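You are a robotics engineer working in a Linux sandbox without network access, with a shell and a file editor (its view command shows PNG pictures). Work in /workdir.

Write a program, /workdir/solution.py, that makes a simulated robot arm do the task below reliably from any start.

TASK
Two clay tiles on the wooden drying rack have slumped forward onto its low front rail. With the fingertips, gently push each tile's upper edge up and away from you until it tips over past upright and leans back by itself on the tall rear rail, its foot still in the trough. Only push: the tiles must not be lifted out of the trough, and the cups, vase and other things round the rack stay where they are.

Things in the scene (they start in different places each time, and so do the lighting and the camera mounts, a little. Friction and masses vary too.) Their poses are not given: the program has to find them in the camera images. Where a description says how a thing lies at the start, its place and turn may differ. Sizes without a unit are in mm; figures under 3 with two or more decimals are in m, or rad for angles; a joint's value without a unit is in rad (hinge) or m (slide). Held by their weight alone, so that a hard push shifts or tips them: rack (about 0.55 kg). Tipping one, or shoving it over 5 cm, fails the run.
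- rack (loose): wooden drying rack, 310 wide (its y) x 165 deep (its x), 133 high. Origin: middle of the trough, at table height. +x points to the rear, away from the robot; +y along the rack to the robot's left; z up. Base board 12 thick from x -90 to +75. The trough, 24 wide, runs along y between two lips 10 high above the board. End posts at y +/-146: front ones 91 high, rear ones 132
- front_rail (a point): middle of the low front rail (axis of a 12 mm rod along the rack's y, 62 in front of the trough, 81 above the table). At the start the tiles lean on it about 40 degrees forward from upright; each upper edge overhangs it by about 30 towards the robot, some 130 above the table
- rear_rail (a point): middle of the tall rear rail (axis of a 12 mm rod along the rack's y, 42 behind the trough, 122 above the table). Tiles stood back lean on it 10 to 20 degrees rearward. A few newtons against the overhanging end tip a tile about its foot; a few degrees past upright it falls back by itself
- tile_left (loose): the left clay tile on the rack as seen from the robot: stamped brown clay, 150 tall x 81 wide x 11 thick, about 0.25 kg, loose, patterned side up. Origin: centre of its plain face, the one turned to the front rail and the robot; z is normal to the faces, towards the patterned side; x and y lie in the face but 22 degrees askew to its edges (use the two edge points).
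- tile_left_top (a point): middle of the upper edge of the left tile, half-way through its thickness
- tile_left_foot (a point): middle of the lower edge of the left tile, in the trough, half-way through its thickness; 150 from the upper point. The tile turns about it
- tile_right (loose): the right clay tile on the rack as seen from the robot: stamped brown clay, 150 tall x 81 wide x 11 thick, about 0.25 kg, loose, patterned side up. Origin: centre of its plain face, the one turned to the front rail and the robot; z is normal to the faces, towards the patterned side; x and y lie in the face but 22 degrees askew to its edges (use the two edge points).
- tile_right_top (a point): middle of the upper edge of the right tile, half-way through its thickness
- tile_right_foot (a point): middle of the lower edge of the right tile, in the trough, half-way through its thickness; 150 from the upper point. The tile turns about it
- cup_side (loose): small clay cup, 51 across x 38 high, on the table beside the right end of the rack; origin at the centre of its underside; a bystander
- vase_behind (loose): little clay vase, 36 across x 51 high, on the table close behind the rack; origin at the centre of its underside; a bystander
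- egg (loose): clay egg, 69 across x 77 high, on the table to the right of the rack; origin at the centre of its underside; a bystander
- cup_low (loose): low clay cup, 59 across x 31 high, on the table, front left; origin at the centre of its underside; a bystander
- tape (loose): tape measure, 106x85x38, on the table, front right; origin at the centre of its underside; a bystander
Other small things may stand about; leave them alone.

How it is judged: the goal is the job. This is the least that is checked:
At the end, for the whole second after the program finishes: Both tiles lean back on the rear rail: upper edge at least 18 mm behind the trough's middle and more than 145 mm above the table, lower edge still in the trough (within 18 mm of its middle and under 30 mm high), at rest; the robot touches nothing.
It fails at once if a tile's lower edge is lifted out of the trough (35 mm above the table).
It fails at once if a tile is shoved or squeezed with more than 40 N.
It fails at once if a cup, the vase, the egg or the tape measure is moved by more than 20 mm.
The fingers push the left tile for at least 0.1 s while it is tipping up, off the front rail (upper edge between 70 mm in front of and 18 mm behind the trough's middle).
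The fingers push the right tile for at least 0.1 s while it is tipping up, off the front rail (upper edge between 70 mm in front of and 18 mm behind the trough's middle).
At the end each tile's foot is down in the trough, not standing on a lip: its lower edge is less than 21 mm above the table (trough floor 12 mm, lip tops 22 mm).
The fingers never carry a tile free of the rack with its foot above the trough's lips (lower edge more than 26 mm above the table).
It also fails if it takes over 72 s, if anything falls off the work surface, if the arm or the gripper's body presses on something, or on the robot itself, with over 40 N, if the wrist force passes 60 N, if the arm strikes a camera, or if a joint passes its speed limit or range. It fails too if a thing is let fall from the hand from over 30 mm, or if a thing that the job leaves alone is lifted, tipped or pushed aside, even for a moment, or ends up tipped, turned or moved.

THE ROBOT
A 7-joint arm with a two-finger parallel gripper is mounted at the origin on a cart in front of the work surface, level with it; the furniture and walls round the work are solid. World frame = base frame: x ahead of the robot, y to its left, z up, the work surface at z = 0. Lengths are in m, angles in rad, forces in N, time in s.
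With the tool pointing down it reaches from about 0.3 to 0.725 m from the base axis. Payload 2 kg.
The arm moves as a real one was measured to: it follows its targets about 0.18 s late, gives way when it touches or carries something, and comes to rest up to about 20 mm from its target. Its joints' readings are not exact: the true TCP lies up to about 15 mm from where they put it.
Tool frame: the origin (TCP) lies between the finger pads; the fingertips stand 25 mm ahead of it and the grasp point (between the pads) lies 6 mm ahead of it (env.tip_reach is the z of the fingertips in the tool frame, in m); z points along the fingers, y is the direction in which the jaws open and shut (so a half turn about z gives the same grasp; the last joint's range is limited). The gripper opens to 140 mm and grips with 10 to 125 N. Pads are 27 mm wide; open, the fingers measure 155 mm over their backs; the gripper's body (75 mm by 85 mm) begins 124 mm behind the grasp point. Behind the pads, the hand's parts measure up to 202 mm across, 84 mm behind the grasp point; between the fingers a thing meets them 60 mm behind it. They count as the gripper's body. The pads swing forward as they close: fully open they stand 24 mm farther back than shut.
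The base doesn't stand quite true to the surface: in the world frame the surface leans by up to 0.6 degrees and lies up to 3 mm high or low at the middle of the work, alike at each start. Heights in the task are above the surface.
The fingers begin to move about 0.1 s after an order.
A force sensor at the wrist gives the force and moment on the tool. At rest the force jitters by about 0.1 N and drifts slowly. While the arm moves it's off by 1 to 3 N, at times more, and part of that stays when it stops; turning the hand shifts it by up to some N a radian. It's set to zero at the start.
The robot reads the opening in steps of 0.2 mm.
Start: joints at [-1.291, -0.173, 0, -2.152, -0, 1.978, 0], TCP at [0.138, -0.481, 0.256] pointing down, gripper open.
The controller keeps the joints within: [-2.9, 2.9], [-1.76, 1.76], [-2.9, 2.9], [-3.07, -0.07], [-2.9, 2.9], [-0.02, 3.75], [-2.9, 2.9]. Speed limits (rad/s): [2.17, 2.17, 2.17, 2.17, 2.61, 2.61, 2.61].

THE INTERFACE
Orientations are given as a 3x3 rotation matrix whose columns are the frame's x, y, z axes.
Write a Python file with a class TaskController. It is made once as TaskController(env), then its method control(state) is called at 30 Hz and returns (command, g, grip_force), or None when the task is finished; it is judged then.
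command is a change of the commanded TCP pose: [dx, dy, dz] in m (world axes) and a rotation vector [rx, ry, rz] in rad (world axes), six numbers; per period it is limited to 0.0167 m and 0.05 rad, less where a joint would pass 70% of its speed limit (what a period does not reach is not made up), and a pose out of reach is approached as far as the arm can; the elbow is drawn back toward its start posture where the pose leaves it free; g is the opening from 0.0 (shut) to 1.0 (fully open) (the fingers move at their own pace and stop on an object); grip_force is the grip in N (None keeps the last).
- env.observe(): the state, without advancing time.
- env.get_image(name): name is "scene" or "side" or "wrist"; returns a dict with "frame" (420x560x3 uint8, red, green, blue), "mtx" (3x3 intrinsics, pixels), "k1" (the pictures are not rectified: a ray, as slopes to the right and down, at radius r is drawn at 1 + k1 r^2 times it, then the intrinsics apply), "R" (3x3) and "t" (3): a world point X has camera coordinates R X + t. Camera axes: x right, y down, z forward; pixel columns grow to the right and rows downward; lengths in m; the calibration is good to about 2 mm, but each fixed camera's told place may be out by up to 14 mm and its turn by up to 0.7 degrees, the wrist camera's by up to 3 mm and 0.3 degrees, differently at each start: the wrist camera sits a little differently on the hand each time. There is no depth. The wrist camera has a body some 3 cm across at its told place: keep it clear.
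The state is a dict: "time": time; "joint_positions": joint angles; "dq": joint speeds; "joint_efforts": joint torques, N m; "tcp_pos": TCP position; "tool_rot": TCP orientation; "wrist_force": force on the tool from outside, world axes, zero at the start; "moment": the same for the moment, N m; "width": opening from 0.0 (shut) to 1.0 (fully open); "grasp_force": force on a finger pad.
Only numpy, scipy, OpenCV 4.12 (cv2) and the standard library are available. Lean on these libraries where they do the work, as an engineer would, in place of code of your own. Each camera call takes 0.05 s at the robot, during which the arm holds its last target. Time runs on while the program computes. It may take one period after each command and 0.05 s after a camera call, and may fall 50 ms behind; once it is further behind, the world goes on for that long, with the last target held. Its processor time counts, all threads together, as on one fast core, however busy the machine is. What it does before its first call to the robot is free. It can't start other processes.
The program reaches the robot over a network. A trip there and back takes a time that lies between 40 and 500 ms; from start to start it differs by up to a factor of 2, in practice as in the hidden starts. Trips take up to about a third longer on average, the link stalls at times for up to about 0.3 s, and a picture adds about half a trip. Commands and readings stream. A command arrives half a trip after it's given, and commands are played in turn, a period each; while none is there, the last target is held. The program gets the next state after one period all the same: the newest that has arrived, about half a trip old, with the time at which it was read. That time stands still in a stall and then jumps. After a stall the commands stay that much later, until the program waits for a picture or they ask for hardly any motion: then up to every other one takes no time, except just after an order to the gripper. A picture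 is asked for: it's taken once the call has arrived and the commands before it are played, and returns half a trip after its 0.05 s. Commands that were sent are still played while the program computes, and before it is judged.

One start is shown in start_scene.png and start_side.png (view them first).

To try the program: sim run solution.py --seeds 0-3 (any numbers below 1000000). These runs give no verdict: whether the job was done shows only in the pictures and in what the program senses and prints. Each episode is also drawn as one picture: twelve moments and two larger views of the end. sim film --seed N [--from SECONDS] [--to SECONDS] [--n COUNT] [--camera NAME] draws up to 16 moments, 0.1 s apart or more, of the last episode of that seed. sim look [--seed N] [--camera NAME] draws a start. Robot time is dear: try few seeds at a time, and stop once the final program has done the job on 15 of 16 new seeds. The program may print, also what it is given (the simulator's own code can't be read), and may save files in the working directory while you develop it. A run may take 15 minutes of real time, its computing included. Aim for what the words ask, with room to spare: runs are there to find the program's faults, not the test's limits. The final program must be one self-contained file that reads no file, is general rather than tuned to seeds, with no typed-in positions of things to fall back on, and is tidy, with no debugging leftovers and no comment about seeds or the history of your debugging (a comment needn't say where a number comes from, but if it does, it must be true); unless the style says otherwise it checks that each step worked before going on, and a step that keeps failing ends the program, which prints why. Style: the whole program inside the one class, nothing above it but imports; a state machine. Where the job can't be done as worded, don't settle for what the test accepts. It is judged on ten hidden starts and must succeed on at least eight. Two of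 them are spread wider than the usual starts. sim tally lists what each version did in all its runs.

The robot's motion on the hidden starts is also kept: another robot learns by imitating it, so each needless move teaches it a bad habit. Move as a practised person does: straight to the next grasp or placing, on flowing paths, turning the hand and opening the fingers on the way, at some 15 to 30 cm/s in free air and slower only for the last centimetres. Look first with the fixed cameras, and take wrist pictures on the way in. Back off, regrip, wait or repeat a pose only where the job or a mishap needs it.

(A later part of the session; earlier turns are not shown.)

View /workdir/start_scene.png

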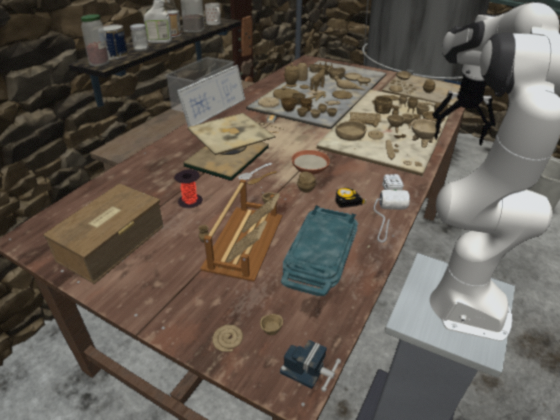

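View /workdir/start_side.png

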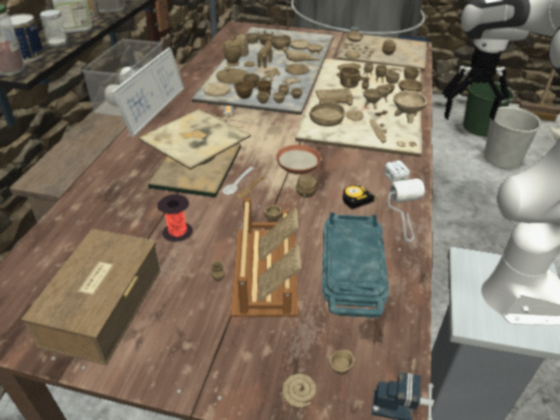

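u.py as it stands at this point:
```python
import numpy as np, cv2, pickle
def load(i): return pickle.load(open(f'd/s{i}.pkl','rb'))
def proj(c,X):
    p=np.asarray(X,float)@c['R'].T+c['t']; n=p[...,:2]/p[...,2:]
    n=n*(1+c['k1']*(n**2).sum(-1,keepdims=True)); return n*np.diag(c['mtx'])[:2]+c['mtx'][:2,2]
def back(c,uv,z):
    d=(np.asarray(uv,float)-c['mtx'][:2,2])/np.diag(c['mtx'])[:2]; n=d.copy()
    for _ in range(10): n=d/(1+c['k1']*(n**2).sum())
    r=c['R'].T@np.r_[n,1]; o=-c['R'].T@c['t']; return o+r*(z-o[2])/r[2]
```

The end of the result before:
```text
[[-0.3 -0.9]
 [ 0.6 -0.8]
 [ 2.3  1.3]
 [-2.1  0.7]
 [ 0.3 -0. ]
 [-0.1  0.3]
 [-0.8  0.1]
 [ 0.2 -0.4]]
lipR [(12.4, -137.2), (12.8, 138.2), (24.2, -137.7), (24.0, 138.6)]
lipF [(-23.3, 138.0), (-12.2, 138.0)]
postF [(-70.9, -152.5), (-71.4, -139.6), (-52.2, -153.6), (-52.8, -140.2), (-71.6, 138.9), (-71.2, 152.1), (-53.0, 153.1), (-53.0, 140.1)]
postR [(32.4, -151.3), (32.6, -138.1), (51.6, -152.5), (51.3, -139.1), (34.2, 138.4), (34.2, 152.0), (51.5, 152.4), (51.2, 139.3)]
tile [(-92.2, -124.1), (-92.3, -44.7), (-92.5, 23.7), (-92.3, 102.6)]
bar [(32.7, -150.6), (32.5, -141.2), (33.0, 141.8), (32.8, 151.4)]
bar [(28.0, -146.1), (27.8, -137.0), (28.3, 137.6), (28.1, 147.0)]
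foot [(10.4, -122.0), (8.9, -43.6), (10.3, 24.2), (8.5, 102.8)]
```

```bash
cd /workdir; cat > solution.py <<'E'
import cv2
import numpy as np
from scipy.interpolate import BPoly, CubicHermiteSpline
from scipy.optimize import least_squares
from scipy.spatial.transform import Rotation, Slerp


class TaskController:
    """Stands two slumped tiles back on their rack in one stroke, a fingertip on each.

    States: locate -> approach -> measure -> push -> withdraw -> verify -> finished.
    If a tile is not yet back, verify leads to another, slightly deeper push.

    A rack pose is (x, y, z, roll, pitch, yaw). A tile is (y along the rack, lean), with
    the lean positive to the rear. The "tip" lies midway between the fingertips' leading edges.
    """

    # Rack and tiles, in the rack's frame.
    TABLE, WOOD, PALE, CLAY = range(4)
    BOARD_X, BOARD_HALF_Y, FLOOR_Z = (-0.090, 0.075), 0.155, 0.012
    RAILS, RAIL_RADIUS = ((-0.062, 0.081), (0.042, 0.122)), 0.006
    POST_Y, INNER_HALF_Y = 0.146, 0.139
    TILE_HALF = np.array([0.0055, 0.040, 0.075])
    FOOT_X = 0.006                      # a tile's foot rests against the rear lip
    SLUMPED = np.radians(-40)
    STOOD_BACK = np.radians(8)          # least lean that counts as resting on the rear rail
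    CLAY_TINT = np.array([-0.01, -0.11])    # chroma of clay less that of the pale wood

    # Hand.
    STROKE, PAD_HALF_WIDTH, PAD_THICKNESS = 0.140, 0.013, 0.0075
    FINGER_LINK = 0.100
    TILT = np.radians(10)               # the fingers point a little away from the robot

    # Motion.
    DT = 1 / 30
    LAG = np.linspace(0.20, 0.44, 7)    # a reading reflects the commands of this long ago
    FREE_SPEED, NEAR_SPEED, PUSH_SPEED, ACCELERATION = 0.28, 0.17, 0.06, 0.6
    VIEW_POINT = np.array([-0.095, -0.010, 0.235])
    OVERLAP = 0.019                     # fingertips this far below a tile's upper edge
    PUSH_END_X, RETRY_STEP = 0.018, 0.004
    FORCE_LIMIT = 7.0
    MAX_TRIES = 3

    def __init__(self, env):
        self.env = env
        self.phase = self._locate
        self.state = None
        self.opening = 1.0
        self.failed_looks = 0
        self.pushes = 0
        self.rack = None
        self.tiles = None
        self.mount_shift = np.zeros(3)
        self.rest_force = np.zeros(3)
        self.push_end_x = self.PUSH_END_X
        self.path = []                  # TCP poses still to be played, one a period
        self.overtime = 0.0             # time since the path ran out
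        self.goal = None                # TCP pose wanted now
        self.sent = None                # TCP pose commanded so far: the goal plus the trim
        self.trim = np.zeros(6)
        self.history = []               # (time, position, rotation) of the recent goals
        self.cell = 0.006
        self.templates = {yaw: self._board_template(yaw) for yaw in np.radians(np.arange(-57, 58, 3))}

    def control(self, state):
        self.state = state
        if self.goal is None:
            self.goal = self.sent = (np.array(state["tcp_pos"]), Rotation.from_matrix(state["tool_rot"]))
            self.history.append((state["time"], *self.goal))
        self.phase()
        if self.phase is None:
            return None
        return self._next_command(), self.opening, None

    # ---------------------------------------------------------------- states

    def _locate(self):
        """Find the rack with the fixed cameras and set off for it."""
        found = [self._find_board(self.env.get_image(name), (0.60, 0.0), (0.42, 0.62), self.templates)
                 for name in ("scene", "side")]
        score, best = max(found, key=lambda match: match[0])
        if score < 0.35:
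            return self._look_again("the fixed cameras do not show the rack")
        if not self._calibrate_mount(self.env.get_image("wrist")):
            return self._look_again("the wrist camera does not show the fingertips")
        self.rack = np.mean([pose for _, pose in found if np.linalg.norm(pose[:2] - best[:2]) < 0.06], axis=0)
        start, end = self._to_rack(self._tip(*self.goal)), self.VIEW_POINT
        bend = (start + end) / 2 + [0.10, -0.04, 0.04]
        self._plan(self._bezier(start, bend, end + [0, -0.07, 0.04], end), self.FREE_SPEED, end_speed=0.10)
        self._enter(self._approach)

    def _approach(self):
        if not self.path:
            self._enter(self._measure)

    def _measure(self):
        """On the way in, measure the rack and the tiles relative to the hand."""
        if not self._survey(leans=[self.SLUMPED]):
            return self._look_again("the wrist camera does not show the rack with two slumped tiles")
        self._start_push()

    def _push(self):
        """Follow the tiles' arc until the fingertips are past the tipping point or are blocked."""
        tip = self._measured_tip()
        blocked = np.linalg.norm(self.state["wrist_force"] - self.rest_force) > self.FORCE_LIMIT
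        arrived = not self.path and tip[0] > self.push_end_x - 0.002
        if blocked or arrived or self.overtime > 2.0:
            if not arrived:
                print("push cut short:", "too much force" if blocked else "the arm did not arrive")
            start = tip if blocked else self._to_rack(self._tip(*self.goal))
            end = np.array([min(start[0] - 0.02, -0.035), start[1], 0.225])
            self._plan(self._bezier(start, start + [-0.035, 0, 0.015], end), self.NEAR_SPEED)
            self._enter(self._withdraw)

    def _withdraw(self):
        if not self.path and self._measured_tip()[2] > 0.20:
            self._enter(self._verify)
        elif self.overtime > 3.0:
            self._finish("stopped: the hand did not come clear of the rack")

    def _verify(self):
        """See whether both tiles lean back by themselves."""
        if not self._survey(leans=np.radians(np.arange(-44, 25, 2))):
            return self._look_again("the wrist camera does not show both tiles on the rack after the push")
        leans = np.array([lean for _, lean in self.tiles])
        report = "the right and left tile lean {:+.0f} and {:+.0f} degrees".format(*np.degrees(leans))
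        if leans.min() >= self.STOOD_BACK:
            self._finish(f"done: {report}")
        elif self.pushes >= self.MAX_TRIES:
            self._finish(f"stopped: after {self.pushes} pushes {report}")
        else:
            print(f"pushing again: {report}")
            self.push_end_x += self.RETRY_STEP
            self._start_push()

    def _start_push(self):
        """Plan one sweep: down in front of the tiles, then up and away with their upper edges."""
        (right, _), (left, _) = self.tiles
        start = self._to_rack(self._tip(*self.goal))
        reach = self._tip_offset()[2]
        self.opening = float(np.clip((left - right - self.PAD_THICKNESS) / self.STROKE, 0, 1))
        start += (self._tip_offset()[2] - reach) * np.array([np.sin(self.TILT), 0, -np.cos(self.TILT)])

        length, pivot_x = 2 * self.TILE_HALF[2], self.FOOT_X - 0.002
        first = min(lean for _, lean in self.tiles)
        leans = np.linspace(first, np.arcsin((self.push_end_x - pivot_x) / length), 60)
        arc = np.column_stack([pivot_x + length * np.sin(leans), np.full(60, (left + right) / 2),
                               self.FLOOR_Z + length * np.cos(leans) - self.OVERLAP])
        descent = self._bezier(start, arc[0] + [-0.030, 0, 0.075], arc[0] + [-0.060, 0, -0.015], arc[0])[:-1]
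        gap = np.linalg.norm(descent - arc[0], axis=1)
        speeds = np.r_[np.interp(gap, [0.015, 0.06], [self.PUSH_SPEED, self.NEAR_SPEED]),
                       np.interp(self.push_end_x - arc[:, 0], [0, 0.02], [0.03, self.PUSH_SPEED])]
        self._plan(np.vstack([descent, arc]), speeds)
        self.rest_force = np.array(self.state["wrist_force"])
        self.pushes += 1
        self._enter(self._push)

    def _enter(self, phase):
        self.phase = phase
        self.failed_looks = 0

    def _look_again(self, reason):
        self.failed_looks += 1
        if self.failed_looks >= self.MAX_TRIES:
            self._finish(f"stopped: {reason}")

    def _finish(self, message):
        print(message)
        self.phase = None

    # ---------------------------------------------------------------- motion

    def _tip_offset(self):
        """The tip in the tool frame; the pads swing back on their links as they open."""
        swing = self.opening * self.STROKE / 2 - 0.005
        setback = self.FINGER_LINK - np.sqrt(self.FINGER_LINK ** 2 - swing ** 2)
        return np.array([self.PAD_HALF_WIDTH, 0, self.env.tip_reach - setback])

    def _tip(self, position, rotation):
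        return position + rotation.apply(self._tip_offset())

    def _measured_tip(self):
        return self._to_rack(self.state["tcp_pos"] + self.state["tool_rot"] @ self._tip_offset())

    def _to_rack(self, point):
        return self._turn(self.rack).apply(point - self.rack[:3], inverse=True)

    @staticmethod
    def _turn(pose):
        return Rotation.from_euler("xyz", pose[3:])

    @staticmethod
    def _bezier(*points):
        return BPoly(np.array(points)[:, None], [0, 1])(np.linspace(0, 1, 100))

    def _plan(self, points, speed_limit, end_speed=0.0):
        """Time a path of the tip (rack frame), turning the hand square to the rack on the way."""
        steps = np.linalg.norm(np.diff(points, axis=0), axis=1)
        along = np.r_[0, np.cumsum(steps)]
        limit = np.full(len(points), speed_limit)
        limit[[0, -1]] = 0, end_speed
        speed = np.sqrt(np.min(limit ** 2 + 2 * self.ACCELERATION * abs(along - along[:, None]), axis=1))
        times = np.r_[0, np.cumsum(2 * steps / (speed[1:] + speed[:-1]))]
        ticks = np.linspace(0, times[-1], int(times[-1] / self.DT) + 2)[1:]
        covered = CubicHermiteSpline(times, along, speed)(ticks)
        tips = np.column_stack([np.interp(covered, along, axis) for axis in points.T])

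        square = Rotation.from_euler("xyz", [np.pi, -self.TILT, self.rack[5]])
        rotations = Slerp([0, 1], Rotation.concatenate([self.goal[1], square]))(np.clip(covered / along[-1], 0, 1))
        positions = self.rack[:3] + self._turn(self.rack).apply(tips) - rotations.apply(self._tip_offset())
        self.path = [(position, rotations[i]) for i, position in enumerate(positions)]
        self.overtime = 0.0

    def _next_command(self):
        if self.path:
            self.goal = self.path.pop(0)
        else:
            self.overtime += self.DT
        self._update_trim()
        move = self.goal[0] + self.trim[:3] - self.sent[0]
        turn = (Rotation.from_rotvec(self.trim[3:]) * self.goal[1] * self.sent[1].inv()).as_rotvec()
        move, turn = self._limit(move, 0.015), self._limit(turn, 0.04)
        self.sent = (self.sent[0] + move, Rotation.from_rotvec(turn) * self.sent[1])
        return np.r_[move, turn]

    def _update_trim(self):
        """Integrate away the arm's standing error, leaving out what may be mere lateness."""
        now = self.state["time"]
        elapsed = min(now - self.history[-1][0], 2 * self.DT)
        self.history = self.history[-40:] + [(now, *self.goal)]
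        times, positions, rotations = zip(*self.history)
        past = np.searchsorted(times, now - self.LAG)
        travel = positions[past[0]] - positions[past[-1]]
        if np.linalg.norm(travel) > 1.2 * self.NEAR_SPEED * np.ptp(self.LAG) or not self.pushes:
            return
        error = np.mean([positions[i] for i in past], axis=0) - self.state["tcp_pos"]
        error -= travel * (error @ travel) / (travel @ travel + 0.005 ** 2)
        twist = (rotations[past[len(past) // 2]] * Rotation.from_matrix(self.state["tool_rot"]).inv()).as_rotvec()
        self.trim[:3] = self._limit(self.trim[:3] + 2.0 * elapsed * self._limit(error, 0.008), 0.025)
        self.trim[3:] = self._limit(self.trim[3:] + 1.0 * elapsed * self._limit(twist, 0.02), 0.05)

    @staticmethod
    def _limit(vector, size):
        return vector * size / max(np.linalg.norm(vector), size)

    # ---------------------------------------------------------------- cameras

    @staticmethod
    def _project(camera, points):
        local = points @ camera["R"].T + camera["t"]
        slope = local[..., :2] / local[..., 2:]
        slope *= 1 + camera["k1"] * np.minimum((slope ** 2).sum(-1, keepdims=True), 2.0)
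        return slope * np.diag(camera["mtx"])[:2] + camera["mtx"][:2, 2]

    def _relative(self, camera, pose):
        """The camera, with its pose given relative to the rack."""
        return dict(camera, R=camera["R"] @ self._turn(pose).as_matrix(), t=camera["t"] + camera["R"] @ pose[:3])

    @staticmethod
    def _sample(image, pixels):
        return cv2.remap(image, pixels.astype(np.float32), None, cv2.INTER_LINEAR, borderMode=cv2.BORDER_REPLICATE)

    @staticmethod
    def _colour(camera):
        """Per pixel: log red/green and log green/blue (the chroma), and a little log brightness."""
        mix = np.float32([[1, -1, 0], [0, 1, -1], [0, 0.15, 0]])
        return cv2.transform(np.log(camera["frame"].astype(np.float32) + 8), mix)

    def _calibrate_mount(self, camera):
        """Correct the wrist camera's told place by where it sees the open fingertips."""
        shade = np.log(cv2.cvtColor(camera["frame"], cv2.COLOR_RGB2GRAY).astype(np.float32) + 60)
        shifts = np.stack(np.meshgrid(*[np.arange(-12, 12.1, 0.5)] * 2), axis=-1).reshape(-1, 1, 2)
        corners, seen = [], []
        for side in (-1, 1):
            corner = np.array([-self.PAD_HALF_WIDTH, side * self.STROKE / 2, self._tip_offset()[2]])
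            share = np.linspace(0.15, 0.8, 6)[:, None]
            edges = corner + np.vstack([share * [2 * self.PAD_HALF_WIDTH, 0, 0],
                                        share * [0, side * self.PAD_THICKNESS, 0]])
            outward = 0.0008 * np.repeat([[0, -side, 0], [-1, 0, 0]], 6, axis=0)
            corner, outside, inside = (self.state["tcp_pos"] + points @ self.state["tool_rot"].T
                                       for points in (corner, edges + outward, edges - outward))
            contrast = (self._sample(shade, self._project(camera, outside) + shifts)
                        - self._sample(shade, self._project(camera, inside) + shifts))
            contrast = contrast.reshape(-1, 2, 6).mean(axis=2).min(axis=1)
            if contrast.max() < 0.08:
                return False
            corners.append(corner)
            seen.append(self._project(camera, corner) + shifts[contrast.argmax(), 0])

        def misfit(shift):
            pixels = self._project(dict(camera, t=camera["t"] + shift), np.array(corners))
            return np.r_[(pixels - seen).ravel(), shift / [0.004, 0.004, 0.002]]

        fit = least_squares(misfit, np.zeros(3))
        self.mount_shift = fit.x
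        return abs(fit.fun[:4]).max() < 3

    # ---------------------------------------------------------------- rack and tiles

    def _board_template(self, yaw):
        """A top view that scores wood just inside the board's outline and none just outside it."""
        a, b = np.mgrid[-35:36, -35:36] * self.cell
        x, y = a * np.cos(yaw) + b * np.sin(yaw), b * np.cos(yaw) - a * np.sin(yaw)
        outside = np.max([self.BOARD_X[0] - x, x - self.BOARD_X[1], abs(y) - self.BOARD_HALF_Y], axis=0)
        rim, margin = (-0.025 < outside) & (outside < 0), (0 < outside) & (outside < 0.025)
        return np.float32(rim / rim.sum() - margin / margin.sum())

    def _find_board(self, camera, centre, half_size, yaws):
        """Score and rough pose of the orange base board within a rectangle of the table."""
        axes = [np.arange(middle - half, middle + half, self.cell) for middle, half in zip(centre, half_size)]
        grid = np.stack(np.meshgrid(*axes, 0.008, indexing="ij"), axis=-1)[:, :, 0]
        top = self._sample(self._colour(camera), self._project(camera, grid))
        orange = np.minimum(top[..., 0], top[..., 1]) + top[..., 1]
        wood = np.clip((orange - np.median(orange[orange > 0.1]) - 0.1) / 0.2, 0, 1)
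        best = (-1.0, np.zeros(6))
        for yaw in yaws:
            match = cv2.filter2D(wood, -1, self.templates[yaw], borderType=cv2.BORDER_CONSTANT)
            _, score, _, (column, row) = cv2.minMaxLoc(match)
            if score > best[0]:
                best = (score, np.r_[grid[row, column, :2], 0, 0, 0, yaw])
        return best

    def _tile_box(self, y, lean):
        foot = np.array([self.FOOT_X, y, self.FLOOR_Z + self.TILE_HALF[0] * abs(np.sin(lean))])
        axes = cv2.Rodrigues(np.array([0.0, lean, 0.0]))[0]
        return foot + axes[:, 2] * self.TILE_HALF[2], self.TILE_HALF, axes, self.CLAY

    def _boxes(self, eye, tiles):
        """Rack and tiles as boxes (centre, half size, axes, material); a rod is a strip facing the eye."""
        square = np.eye(3)
        boxes = [([np.mean(self.BOARD_X), 0, self.FLOOR_Z / 2],
                  [np.ptp(self.BOARD_X) / 2, self.BOARD_HALF_Y, self.FLOOR_Z / 2], square, self.WOOD)]
        for side in (-1, 1):
            lip = ([side * 0.018, 0, 0.017], [0.006, self.INNER_HALF_Y, 0.005], square, self.PALE)
            brace = ([-0.010, side * self.POST_Y, 0.040], [0.052, 0.005, 0.006], square, self.WOOD)
            posts = [([x, side * self.POST_Y, z / 2 + 0.011], [0.009, 0.007, z / 2 - 0.001], square, self.WOOD)
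                     for x, z in self.RAILS]
            boxes += [lip, brace, *posts]
        for x, z in self.RAILS:
            facing = Rotation.from_euler("y", np.arctan2(eye[0] - x, eye[2] - z)).as_matrix()
            boxes.append(([x, 0, z], [self.RAIL_RADIUS, self.INNER_HALF_Y, 0.0001], facing, self.PALE))
        boxes += [self._tile_box(*tile) for tile in tiles]
        return [np.array(column) for column in zip(*boxes)]

    def _cast(self, eye, points, boxes):
        """Material that the ray through each point meets first, and how far along (1 at the point)."""
        centres, halves, axes, materials = boxes
        origin = (eye - centres)[:, None] @ axes
        inverse = 1 / ((points - eye) @ axes + 1e-12)
        middle, spread = -origin * inverse, halves[:, None] * abs(inverse)
        enter, leave = (middle - spread).max(axis=2), (middle + spread).min(axis=2)
        enter[enter > leave] = np.inf
        reach = enter.min(axis=0)
        return np.where(np.isfinite(reach), materials[enter.argmin(axis=0)], self.TABLE), reach

    def _outline(self, view, tiles):
        """Visible points where two materials meet, their image normals, and the material each side."""
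        eye = -view["R"].T @ view["t"]
        boxes = self._boxes(eye, tiles)
        points, tangents = [], []
        for centre, half, axes in zip(*boxes[:3]):
            for axis in np.flatnonzero(half > 0.004):
                count = int(half[axis] / 0.005) + 1
                spots = [(u, v, w) for u in (2 * np.arange(count) + 1) / count - 1 for v in (-1, 1) for w in (-1, 1)]
                points.append(centre + (np.roll(spots, axis, axis=1) * half) @ axes.T)
                tangents.append(np.tile(axes[:, axis], (len(spots), 1)))
        points, tangents = np.vstack(points), np.vstack(tangents)
        visible = self._cast(eye, points, boxes)[1] > 0.998
        points, tangents = points[visible], tangents[visible]
        across = np.cross(tangents, points - eye)
        across *= 0.0005 / np.linalg.norm(across, axis=1, keepdims=True)
        sides = np.column_stack([self._cast(eye, points + sign * across, boxes)[0] for sign in (-1, 1)])
        normals = self._project(view, points + across) - self._project(view, points)
        normals /= np.linalg.norm(normals, axis=1, keepdims=True)
        border = sides[:, 0] != sides[:, 1]
        return points[border], normals[border], sides[border]

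    def _fit_rack(self, camera, colour, hand, pose, tiles, ranges):
        """Snap the model's outline to the picture, searching ever fewer pixels to each side.

        Returns the pose, the share of the outline that fits, and each material's colour.
        """
        points, normals, sides = self._outline(self._relative(camera, pose), tiles)
        share, palette = 0.0, np.zeros((4, 3))
        for span in ranges:
            pixels = self._project(self._relative(camera, pose), points)
            lines = pixels[:, None] + np.arange(-span - 3, span + 3.1, 0.5)[:, None] * normals[:, None]
            profiles = self._sample(colour, lines)
            clear = ~self._sample(hand, lines).any(axis=1)
            flanks = profiles[:, [2 * span, 2 * span + 12]]
            for material in np.unique(sides[clear]):
                palette[material] = np.median(flanks[clear][sides[clear] == material], axis=0)
            step = palette[sides[:, 1]] - palette[sides[:, 0]]
            response = np.einsum("nkc,nc->nk", profiles[:, 9:-3] - profiles[:, 3:-9], step)
            response /= (step ** 2).sum(axis=1, keepdims=True) + 1e-6
            found = clear & (response.max(axis=1) > 0.35)
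            if found.sum() < 40:
                return pose, 0.0, palette
            edges = (pixels + (response.argmax(axis=1) / 2 - span)[:, None] * normals)[found]

            def misfit(trial):
                gap = self._project(self._relative(camera, trial), points[found]) - edges
                return np.r_[(gap * normals[found]).sum(axis=1), trial[2:5] / [0.02, 0.01, 0.01]]

            fit = least_squares(misfit, pose, loss="cauchy", f_scale=span / 4, x_scale="jac", max_nfev=6)
            pose, share = fit.x, (abs(fit.fun[:-3]) < 1.5).sum() / clear.sum()
        return pose, share, palette

    def _clay_evidence(self, colour, hand, palette):
        """Per pixel, from +1 (clay) to -1 (table or rack); 0 where the hand hides the view."""
        def distance(chroma):
            return cv2.magnitude(colour[..., 0] - float(chroma[0]), colour[..., 1] - float(chroma[1]))

        other = np.min([distance(palette[material]) for material in (self.TABLE, self.WOOD, self.PALE)], axis=0)
        return np.clip((other - distance(palette[self.PALE, :2] + self.CLAY_TINT)) / 0.04, -1, 1) * (hand == 0)

    def _match_tile(self, view, evidence, candidates):
        """The candidate tile whose silhouette holds the most clay, and its mean evidence."""
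        signs = np.array(list(np.ndindex(2, 2, 2))) * 2 - 1
        scores = []
        for tile in candidates:
            centre, half, axes, _ = self._tile_box(*tile)
            corners = self._project(view, centre + (signs * half) @ axes.T)
            hull = cv2.convexHull(np.int32(np.clip(corners.round(), 0, np.array(evidence.shape[::-1]) - 1)))
            u, v, width, height = cv2.boundingRect(hull)
            mask = cv2.fillConvexPoly(np.zeros((height, width), np.uint8), hull - np.int32([u, v]), 1)
            inside = evidence[v:v + height, u:u + width][mask > 0]
            scores.append((inside.sum(), inside.sum() / max(np.count_nonzero(inside), 300), tile))
        _, mean, tile = max(scores)
        return tile, mean

    def _survey(self, leans):
        """Update the rack's pose and the tiles from a wrist picture; False if they are not seen well."""
        camera = self.env.get_image("wrist")
        camera = dict(camera, t=camera["t"] + self.mount_shift)
        colour = cv2.blur(self._colour(camera), (3, 3))
        hand = cv2.dilate(np.uint8(camera["frame"][..., 0] < 45), np.ones((5, 5)))
        yaws = [yaw for yaw in self.templates if abs(yaw - self.rack[5]) < 0.15]
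        pose = self.rack if self.tiles else self._find_board(camera, self.rack[:2], (0.22, 0.28), yaws)[1]
        pose, _, palette = self._fit_rack(camera, colour, hand, pose, [], (12, 8, 4))

        view, evidence = self._relative(camera, pose), self._clay_evidence(colour, hand, palette)
        places = np.arange(0.020, self.INNER_HALF_Y - self.TILE_HALF[1] + 0.003, 0.002)
        tiles = []
        for index, side in enumerate((-1, 1)):
            y = self.tiles[index][0] if self.tiles else side * places.mean()
            (_, lean), _ = self._match_tile(view, evidence, [(y, lean) for lean in leans])
            tile, certainty = self._match_tile(view, evidence, [(side * y, lean) for y in places])
            if certainty < 0.15:
                return False
            tiles.append(tile)

        pose, share, _ = self._fit_rack(camera, colour, hand, pose, tiles, (5, 3))
        if share < 0.5 or abs(pose[2]) > 0.03 or abs(pose[3:5]).max() > 0.08:
            return False
        self.rack, self.tiles = pose, tiles
        return True
E
cat > off.py <<'E'
from u import *
import time
from solution import TaskController as T
np.set_printoptions(suppress=True,linewidth=200)
class Env:
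    tip_reach=.025
    def get_image(s,n): return s.im[n]
class Dbg(T):
    def _fit_rack(s,cam,*a):
        r=T._fit_rack(s,cam,*a); s.last=(cam,r,a[3]); s.info.append(round(float(r[1]),2)); return r
    def _clay_evidence(s,*a):
        s.ev=T._clay_evidence(s,*a); return s.ev
    def _match_tile(s,*a):
        r=T._match_tile(s,*a); s.info.append(round(float(r[1]),2)); return r
    def draw(s):
        cam,(pose,sh,pal),tiles=s.last; v=s._relative(cam,pose); p,n,sd=s._outline(v,tiles)
        im=cv2.resize(cam['frame'][...,::-1],None,fx=2,fy=2,interpolation=cv2.INTER_CUBIC)
        for q in s._project(v,p): cv2.circle(im,tuple(np.int32(q*2+1).tolist()),1,(0,255,0),-1)
        im=im[160:760,200:920]; e=np.uint8((s.ev[80:380,100:460]+1)*127); e=cv2.resize(e,(240,200)); im[-200:,:240]=e[...,None] ; return im
if __name__=='__main__':
  ims=[]
  for i in range(8):
    e=Env();c=Dbg(e);d=load(i);c.state=d['st'];print(i,c._calibrate_mount(d['wrist']),(c.mount_shift*1e3).round(1))
  for f,i in (('261',1),('-209',2),('52',3)):
    D=pickle.load(open(f'd/w_{f}.pkl','rb'));d=load(i);e=Env();e.im=d;c=Dbg(e)
    t=time.process_time();c.control(d['st']);print('locate',time.process_time()-t,c.rack.round(3));r0=c.rack
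    for k,w in enumerate(D['w']):
        e.im['wrist']=w;c.rack=r0;c.tiles=None;c.info=[];t=time.process_time();ok=c._survey([c.SLUMPED]);t=time.process_time()-t
        pal=c.last[1][2]
        print(k,ok,round(t,2),(c.rack[:3]*1e3).round(1),np.degrees(c.rack[3:]).round(1),ok and np.round(c.tiles,3)[:,0],c.info,pal[:,:2].round(2).tolist())
        if k in(0,1,4): ims.append(c.draw())
  cv2.imwrite('a.png',np.vstack([np.hstack(ims[i:i+3]) for i in (0,3,6)]))
E
OMP_NUM_THREADS=1 OPENBLAS_NUM_THREADS=1 python3 off.py
```

View /workdir/a.png

```text
0 True [ 1.3  3.1 -1.4]
1 True [-1.7  2.7 -0.7]
2 True [ 1.2  3.1 -0.4]
3 True [ 0.5  1.6 -1.7]
4 True [ 0.5 -0.5  0.3]
5 True [ 1.2 -1.4 -1. ]
6 True [ 1.3  1.7 -2.7]
7 True [-0.2  1.4 -1.7]
locate 0.120636933 [0.657 0.163 0.    0.    0.    0.262]
0 True 0.05 [669.3 155.3   8. ] [-0.1 -0.7 14.4] [-0.084  0.062] [0.81, 0.35, 0.76, 0.71, 0.72, 0.87] [[0.25, 0.19], [0.4, 0.44], [0.21, 0.38], [0.17, 0.27]]
1 True 0.04 [669.3 155.9   7.9] [ 0.  -0.6 14.4] [-0.086  0.064] [0.83, 0.35, 0.79, 0.75, 0.75, 0.87] [[0.25, 0.19], [0.4, 0.44], [0.21, 0.38], [0.17, 0.26]]
2 True 0.04 [670.2 158.2   6. ] [ 0.1 -0.4 14.5] [-0.088  0.064] [0.7, 0.33, 0.97, 0.78, 0.83, 0.85] [[0.26, 0.19], [0.41, 0.45], [0.21, 0.38], [0.15, 0.26]]
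3 False 0.02 [657. 163.   0.] [ 0.  0. 15.] False [0.33, 0.02, 0.02] [[0.26, 0.2], [0.25, 0.34], [0.22, 0.38], [0.0, 0.0]]
4 True 0.05 [667.5 158.2   6.7] [ 0.2 -0.4 14.4] [-0.084  0.062] [0.64, 0.39, 0.81, 0.79, 0.8, 0.81] [[0.25, 0.19], [0.39, 0.43], [0.22, 0.38], [0.18, 0.27]]
5 True 0.05 [667.3 158.1   6.9] [ 0.3 -0.3 14.5] [-0.082  0.064] [0.64, 0.38, 0.83, 0.8, 0.81, 0.81] [[0.25, 0.19], [0.39, 0.44], [0.21, 0.38], [0.18, 0.27]]
locate 0.12103128299999999 [ 0.663  0.16   0.     0.     0.    -0.209]
0 True 0.05 [675.4 136.8   7.9] [  0.8  -0.5 -12.7] [-0.062  0.076] [0.79, 0.68, 0.7, 0.58, 0.7, 0.86] [[0.24, 0.15], [0.36, 0.45], [0.19, 0.34], [0.13, 0.24]]
1 True 0.05 [675.3 136.7   7.5] [  0.8  -0.5 -12.8] [-0.062  0.074] [0.77, 0.7, 0.71, 0.55, 0.71, 0.83] [[0.24, 0.15], [0.36, 0.45], [0.19, 0.34], [0.14, 0.24]]
2 True 0.04 [675.3 136.9   5.7] [  1.5  -0.4 -12.2] [-0.064  0.08 ] [0.71, 0.79, 0.88, 0.62, 0.85, 0.93] [[0.25, 0.15], [0.36, 0.46], [0.2, 0.34], [0.13, 0.23]]
3 False 0.02 [663. 160.   0.] [  0.   0. -12.] False [0.31, -0.34, 0.13] [[0.26, 0.21], [0.35, 0.44], [0.19, 0.34], [0.0, 0.0]]
4 True 0.05 [674.1 138.6   6.6] [  1.2  -0.3 -12.6] [-0.06   0.072] [0.66, 0.82, 0.82, 0.56, 0.8, 0.84] [[0.25, 0.15], [0.36, 0.46], [0.19, 0.34], [0.14, 0.24]]
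5 True 0.05 [674.  138.8   6.3] [  0.8  -0.2 -12.7] [-0.06   0.072] [0.67, 0.78, 0.78, 0.58, 0.81, 0.81] [[0.25, 0.15], [0.36, 0.45], [0.18, 0.34], [0.15, 0.24]]
locate 0.12097744300000013 [ 0.666 -0.032  0.     0.     0.     0.052]
0 True 0.05 [670.6 -39.    5.6] [-0.2 -0.5  2.7] [-0.084  0.064] [0.81, 0.32, 0.66, 0.52, 0.57, 0.83] [[0.24, 0.17], [0.35, 0.44], [0.16, 0.33], [0.13, 0.24]]
1 True 0.05 [670.7 -39.3   5.6] [-0.3 -0.5  2.6] [-0.082  0.06 ] [0.8, 0.28, 0.6, 0.57, 0.57, 0.85] [[0.24, 0.17], [0.35, 0.44], [0.16, 0.33], [0.13, 0.24]]
2 True 0.04 [674.5 -48.1   1. ] [ 0.4 -0.2  3.2] [-0.072  0.078] [0.49, 0.56, 0.82, 0.32, 0.62, 0.82] [[0.23, 0.17], [0.35, 0.45], [0.17, 0.32], [0.12, 0.24]]
3 False 0.03 [666. -32.   0.] [0. 0. 3.] False [0.48, -0.4, -0.0] [[0.23, 0.18], [0.33, 0.4], [0.19, 0.31], [0.0, 0.0]]
4 True 0.05 [669.7 -36.8   4.4] [ 0.4 -0.3  2.9] [-0.08   0.066] [0.65, 0.39, 0.75, 0.72, 0.73, 0.81] [[0.24, 0.17], [0.35, 0.45], [0.17, 0.33], [0.13, 0.24]]
5 True 0.05 [669.4 -36.4   4.4] [ 0.1 -0.3  2.8] [-0.08   0.062] [0.65, 0.35, 0.69, 0.66, 0.66, 0.8] [[0.24, 0.17], [0.35, 0.45], [0.15, 0.32], [0.14, 0.24]]
```

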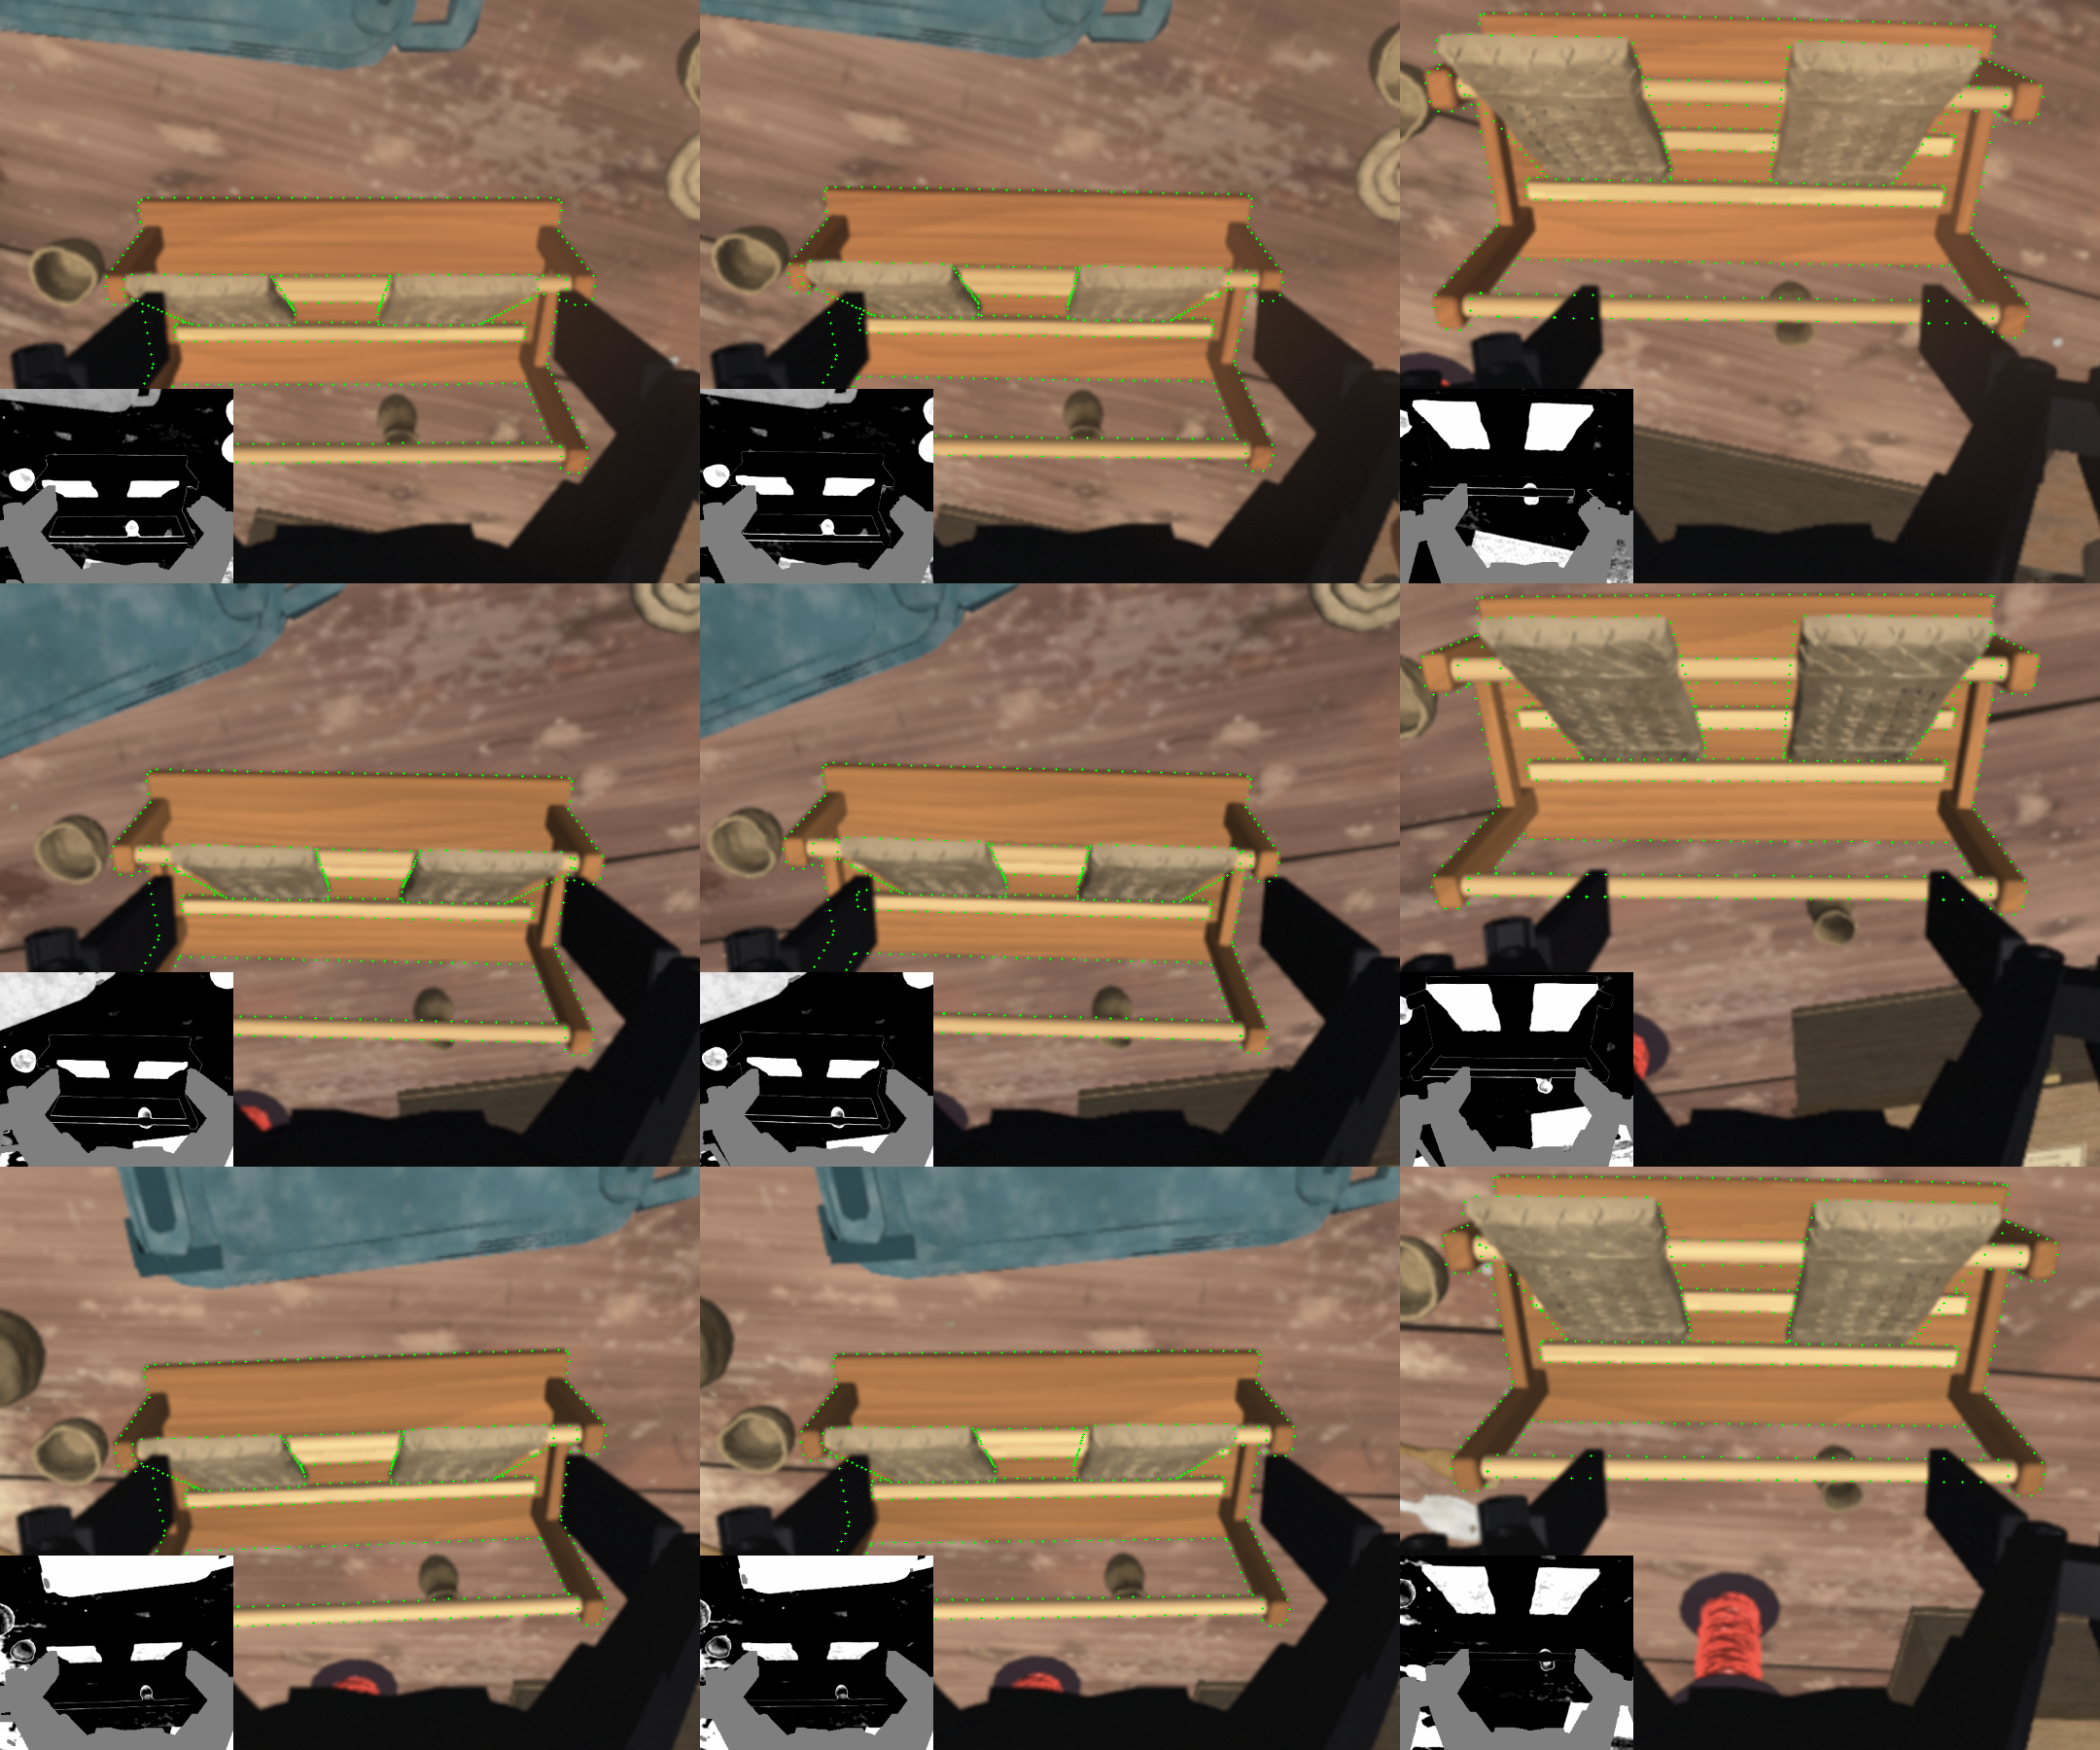

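```bash
cd /workdir; cat > v2.py <<'E'
from off import *
D=pickle.load(open('d/w_261.pkl','rb'));w=D['w'][4];d=load(1);e=Env();e.im=d;c=Dbg(e);c.control(d['st']);e.im['wrist']=w;c.info=[];c._survey([c.SLUMPED])
px=lambda p:(np.array(p,float)+.5)/5-.5+[100,70]
X=np.array([[-90,-155,12],[-90,155,12],[-62,-146,91],[-62,146,91],[42,-146,132],[42,146,132]])*1e-3
uv=px([[203,90],[1528,123],[105,280],[1612,312],[126,853],[1577,877]])
from scipy.optimize import least_squares
cam=c.last[0]
s=least_squares(lambda p:(c._project(c._relative(cam,p),X)-uv).ravel(),c.rack);print(s.x.round(4),s.fun.round(1),c.rack.round(4))
a=cv2.resize(w['frame'][70:270,100:450,::-1],None,fx=5,fy=5,interpolation=cv2.INTER_CUBIC)
v=c._relative(cam,c.rack);p,n,sd=c._outline(v,c.tiles)
for q in c._project(v,p): cv2.circle(a,tuple(np.int32((q-[100,70]+.5)*5).tolist()),2,(0,255,0),-1)
cv2.imwrite('a.png',a)
E
python3 v2.py
```

View /workdir/a.png

```text
[ 0.668   0.1583  0.0065  0.0018 -0.0238  0.2514] [ 0.  -0.2  0.3 -0.4  0.6  0.2 -0.4  0.4 -0.7  0.2  0.2 -0.4] [ 0.6675  0.1582  0.0067  0.0027 -0.0069  0.2521]
```

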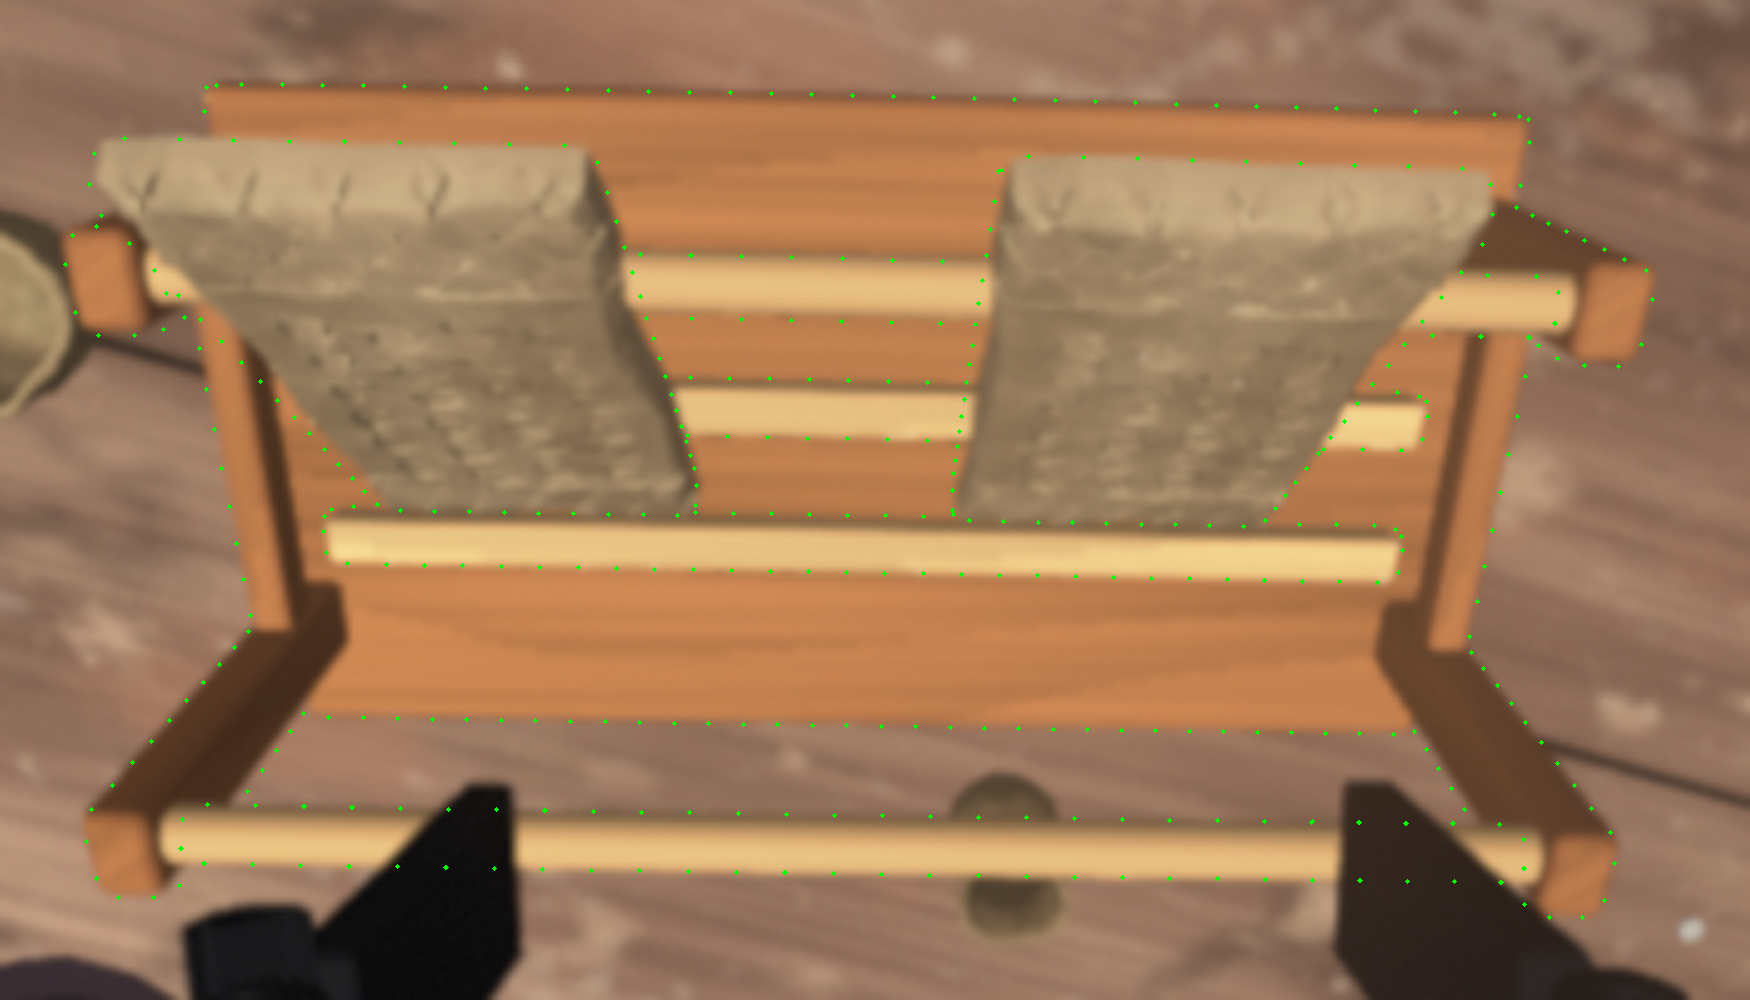

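```bash
cd /workdir; cat > tail.py <<'E'

import pickle
Base=TaskController
class TaskController(Base):
    def __init__(s,env):
        s.ims=[];s.log=[];s.info=[]
        class W:
            tip_reach=env.tip_reach
            def get_image(_,n):
                c=env.get_image(n);s.ims.append((n,c));return c
        s.raw=env;Base.__init__(s,W())
    def _fit_rack(s,*a):
        r=Base._fit_rack(s,*a); s.info.append(round(float(r[1]),2)); return r
    def _match_tile(s,*a):
        r=Base._match_tile(s,*a); s.info.append(round(float(r[1]),2)); return r
    def _survey(s,*a,**k):
        s.info=[];r=Base._survey(s,*a,**k);print('survey',r,(s.rack[:3]*1e3).round(1),np.degrees(s.rack[3:]).round(1),s.tiles and [round(t[0]*1e3) for t in s.tiles],s.info);return r
    def control(s,st):
        r=Base.control(s,st)
        if s.rack is not None: s.log.append((st,s.phase and s.phase.__name__,s._to_rack(s._tip(*s.goal)),s._measured_tip(),s.trim.copy()))
        if r is None:
            s.ims.append(('side',s.raw.get_image('side')))
            fn='d/r_%d_%d.pkl'%tuple(s.rack[:2]*1e3);P=[l for l in s.log if l[1] in('_push','_withdraw')]
            if P: print(fn,'max tip',(max(P,key=lambda l:l[3][0])[3]*1e3).round(1))
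            pickle.dump(dict(ims=s.ims,log=s.log),open(fn,'wb'))
        return r
E
cat solution.py tail.py > dev.py; sim run dev.py --seeds 0-2
```

```text
seed 0: ran (5.38 s)
  peaks (forces smoothed over 0.04 s; joint_speed as a share of its limit): {'wrist_N': 1.54, 'joint_speed': 0.18}
  printed:
    survey False [657.  13.   0.] [  0.   0. -15.] None [0.85, -0.07, 0.0]
    survey False [657.  13.   0.] [  0.   0. -15.] None [0.81, -0.11, -0.01]
    survey False [657.  13.   0.] [  0.   0. -15.] None [0.83, -0.12, -0.02]
    stopped: the wrist camera does not show the rack with two slumped tiles
seed 1: ran (10.26 s, 0.05 s of it while the program computed)
  peaks (forces smoothed over 0.04 s; joint_speed as a share of its limit): {'wrist_N': 3.22, 'joint_speed': 0.2}
  printed:
    survey True [669.2 154.7   7.3] [ 0.2 -0.5 14.6] [-86, 66] [0.71, 0.38, 0.82, 0.72, 0.75, 0.81]
    survey True [669.1 156.7   6.1] [ 0.1 -1.2 14.4] [-84, 64] [0.73, 0.85, 0.85, 0.86, 0.85, 0.91]
    done: the right and left tile lean +12 and +12 degrees
    d/r_669_156.pkl max tip [ 21.2 -10.5 141.4]
seed 2: ran (9.87 s)
  peaks (forces smoothed over 0.04 s; joint_speed as a share of its limit): {'wrist_N': 3.41, 'joint_speed': 0.22}
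  printed:
    survey True [675.3 136.3   8. ] [  0.2  -0.4 -13.2] [-62, 74] [0.72, 0.77, 0.78, 0.57, 0.78, 0.87]
    survey True [675.7 136.5   5.4] [  0.5  -0.9 -13. ] [-64, 76] [0.73, 0.91, 0.92, 0.91, 0.93, 0.92]
    done: the right and left tile lean +12 and +12 degrees
    d/r_675_136.pkl max tip [ 21.3   7.1 141.5]
seed 0 drawn, picture: /workdir/pics/film_14_0.png
seed 1 drawn, picture: /workdir/pics/film_14_1.png
seed 2 drawn, picture: /workdir/pics/film_14_2.png
3 run
```

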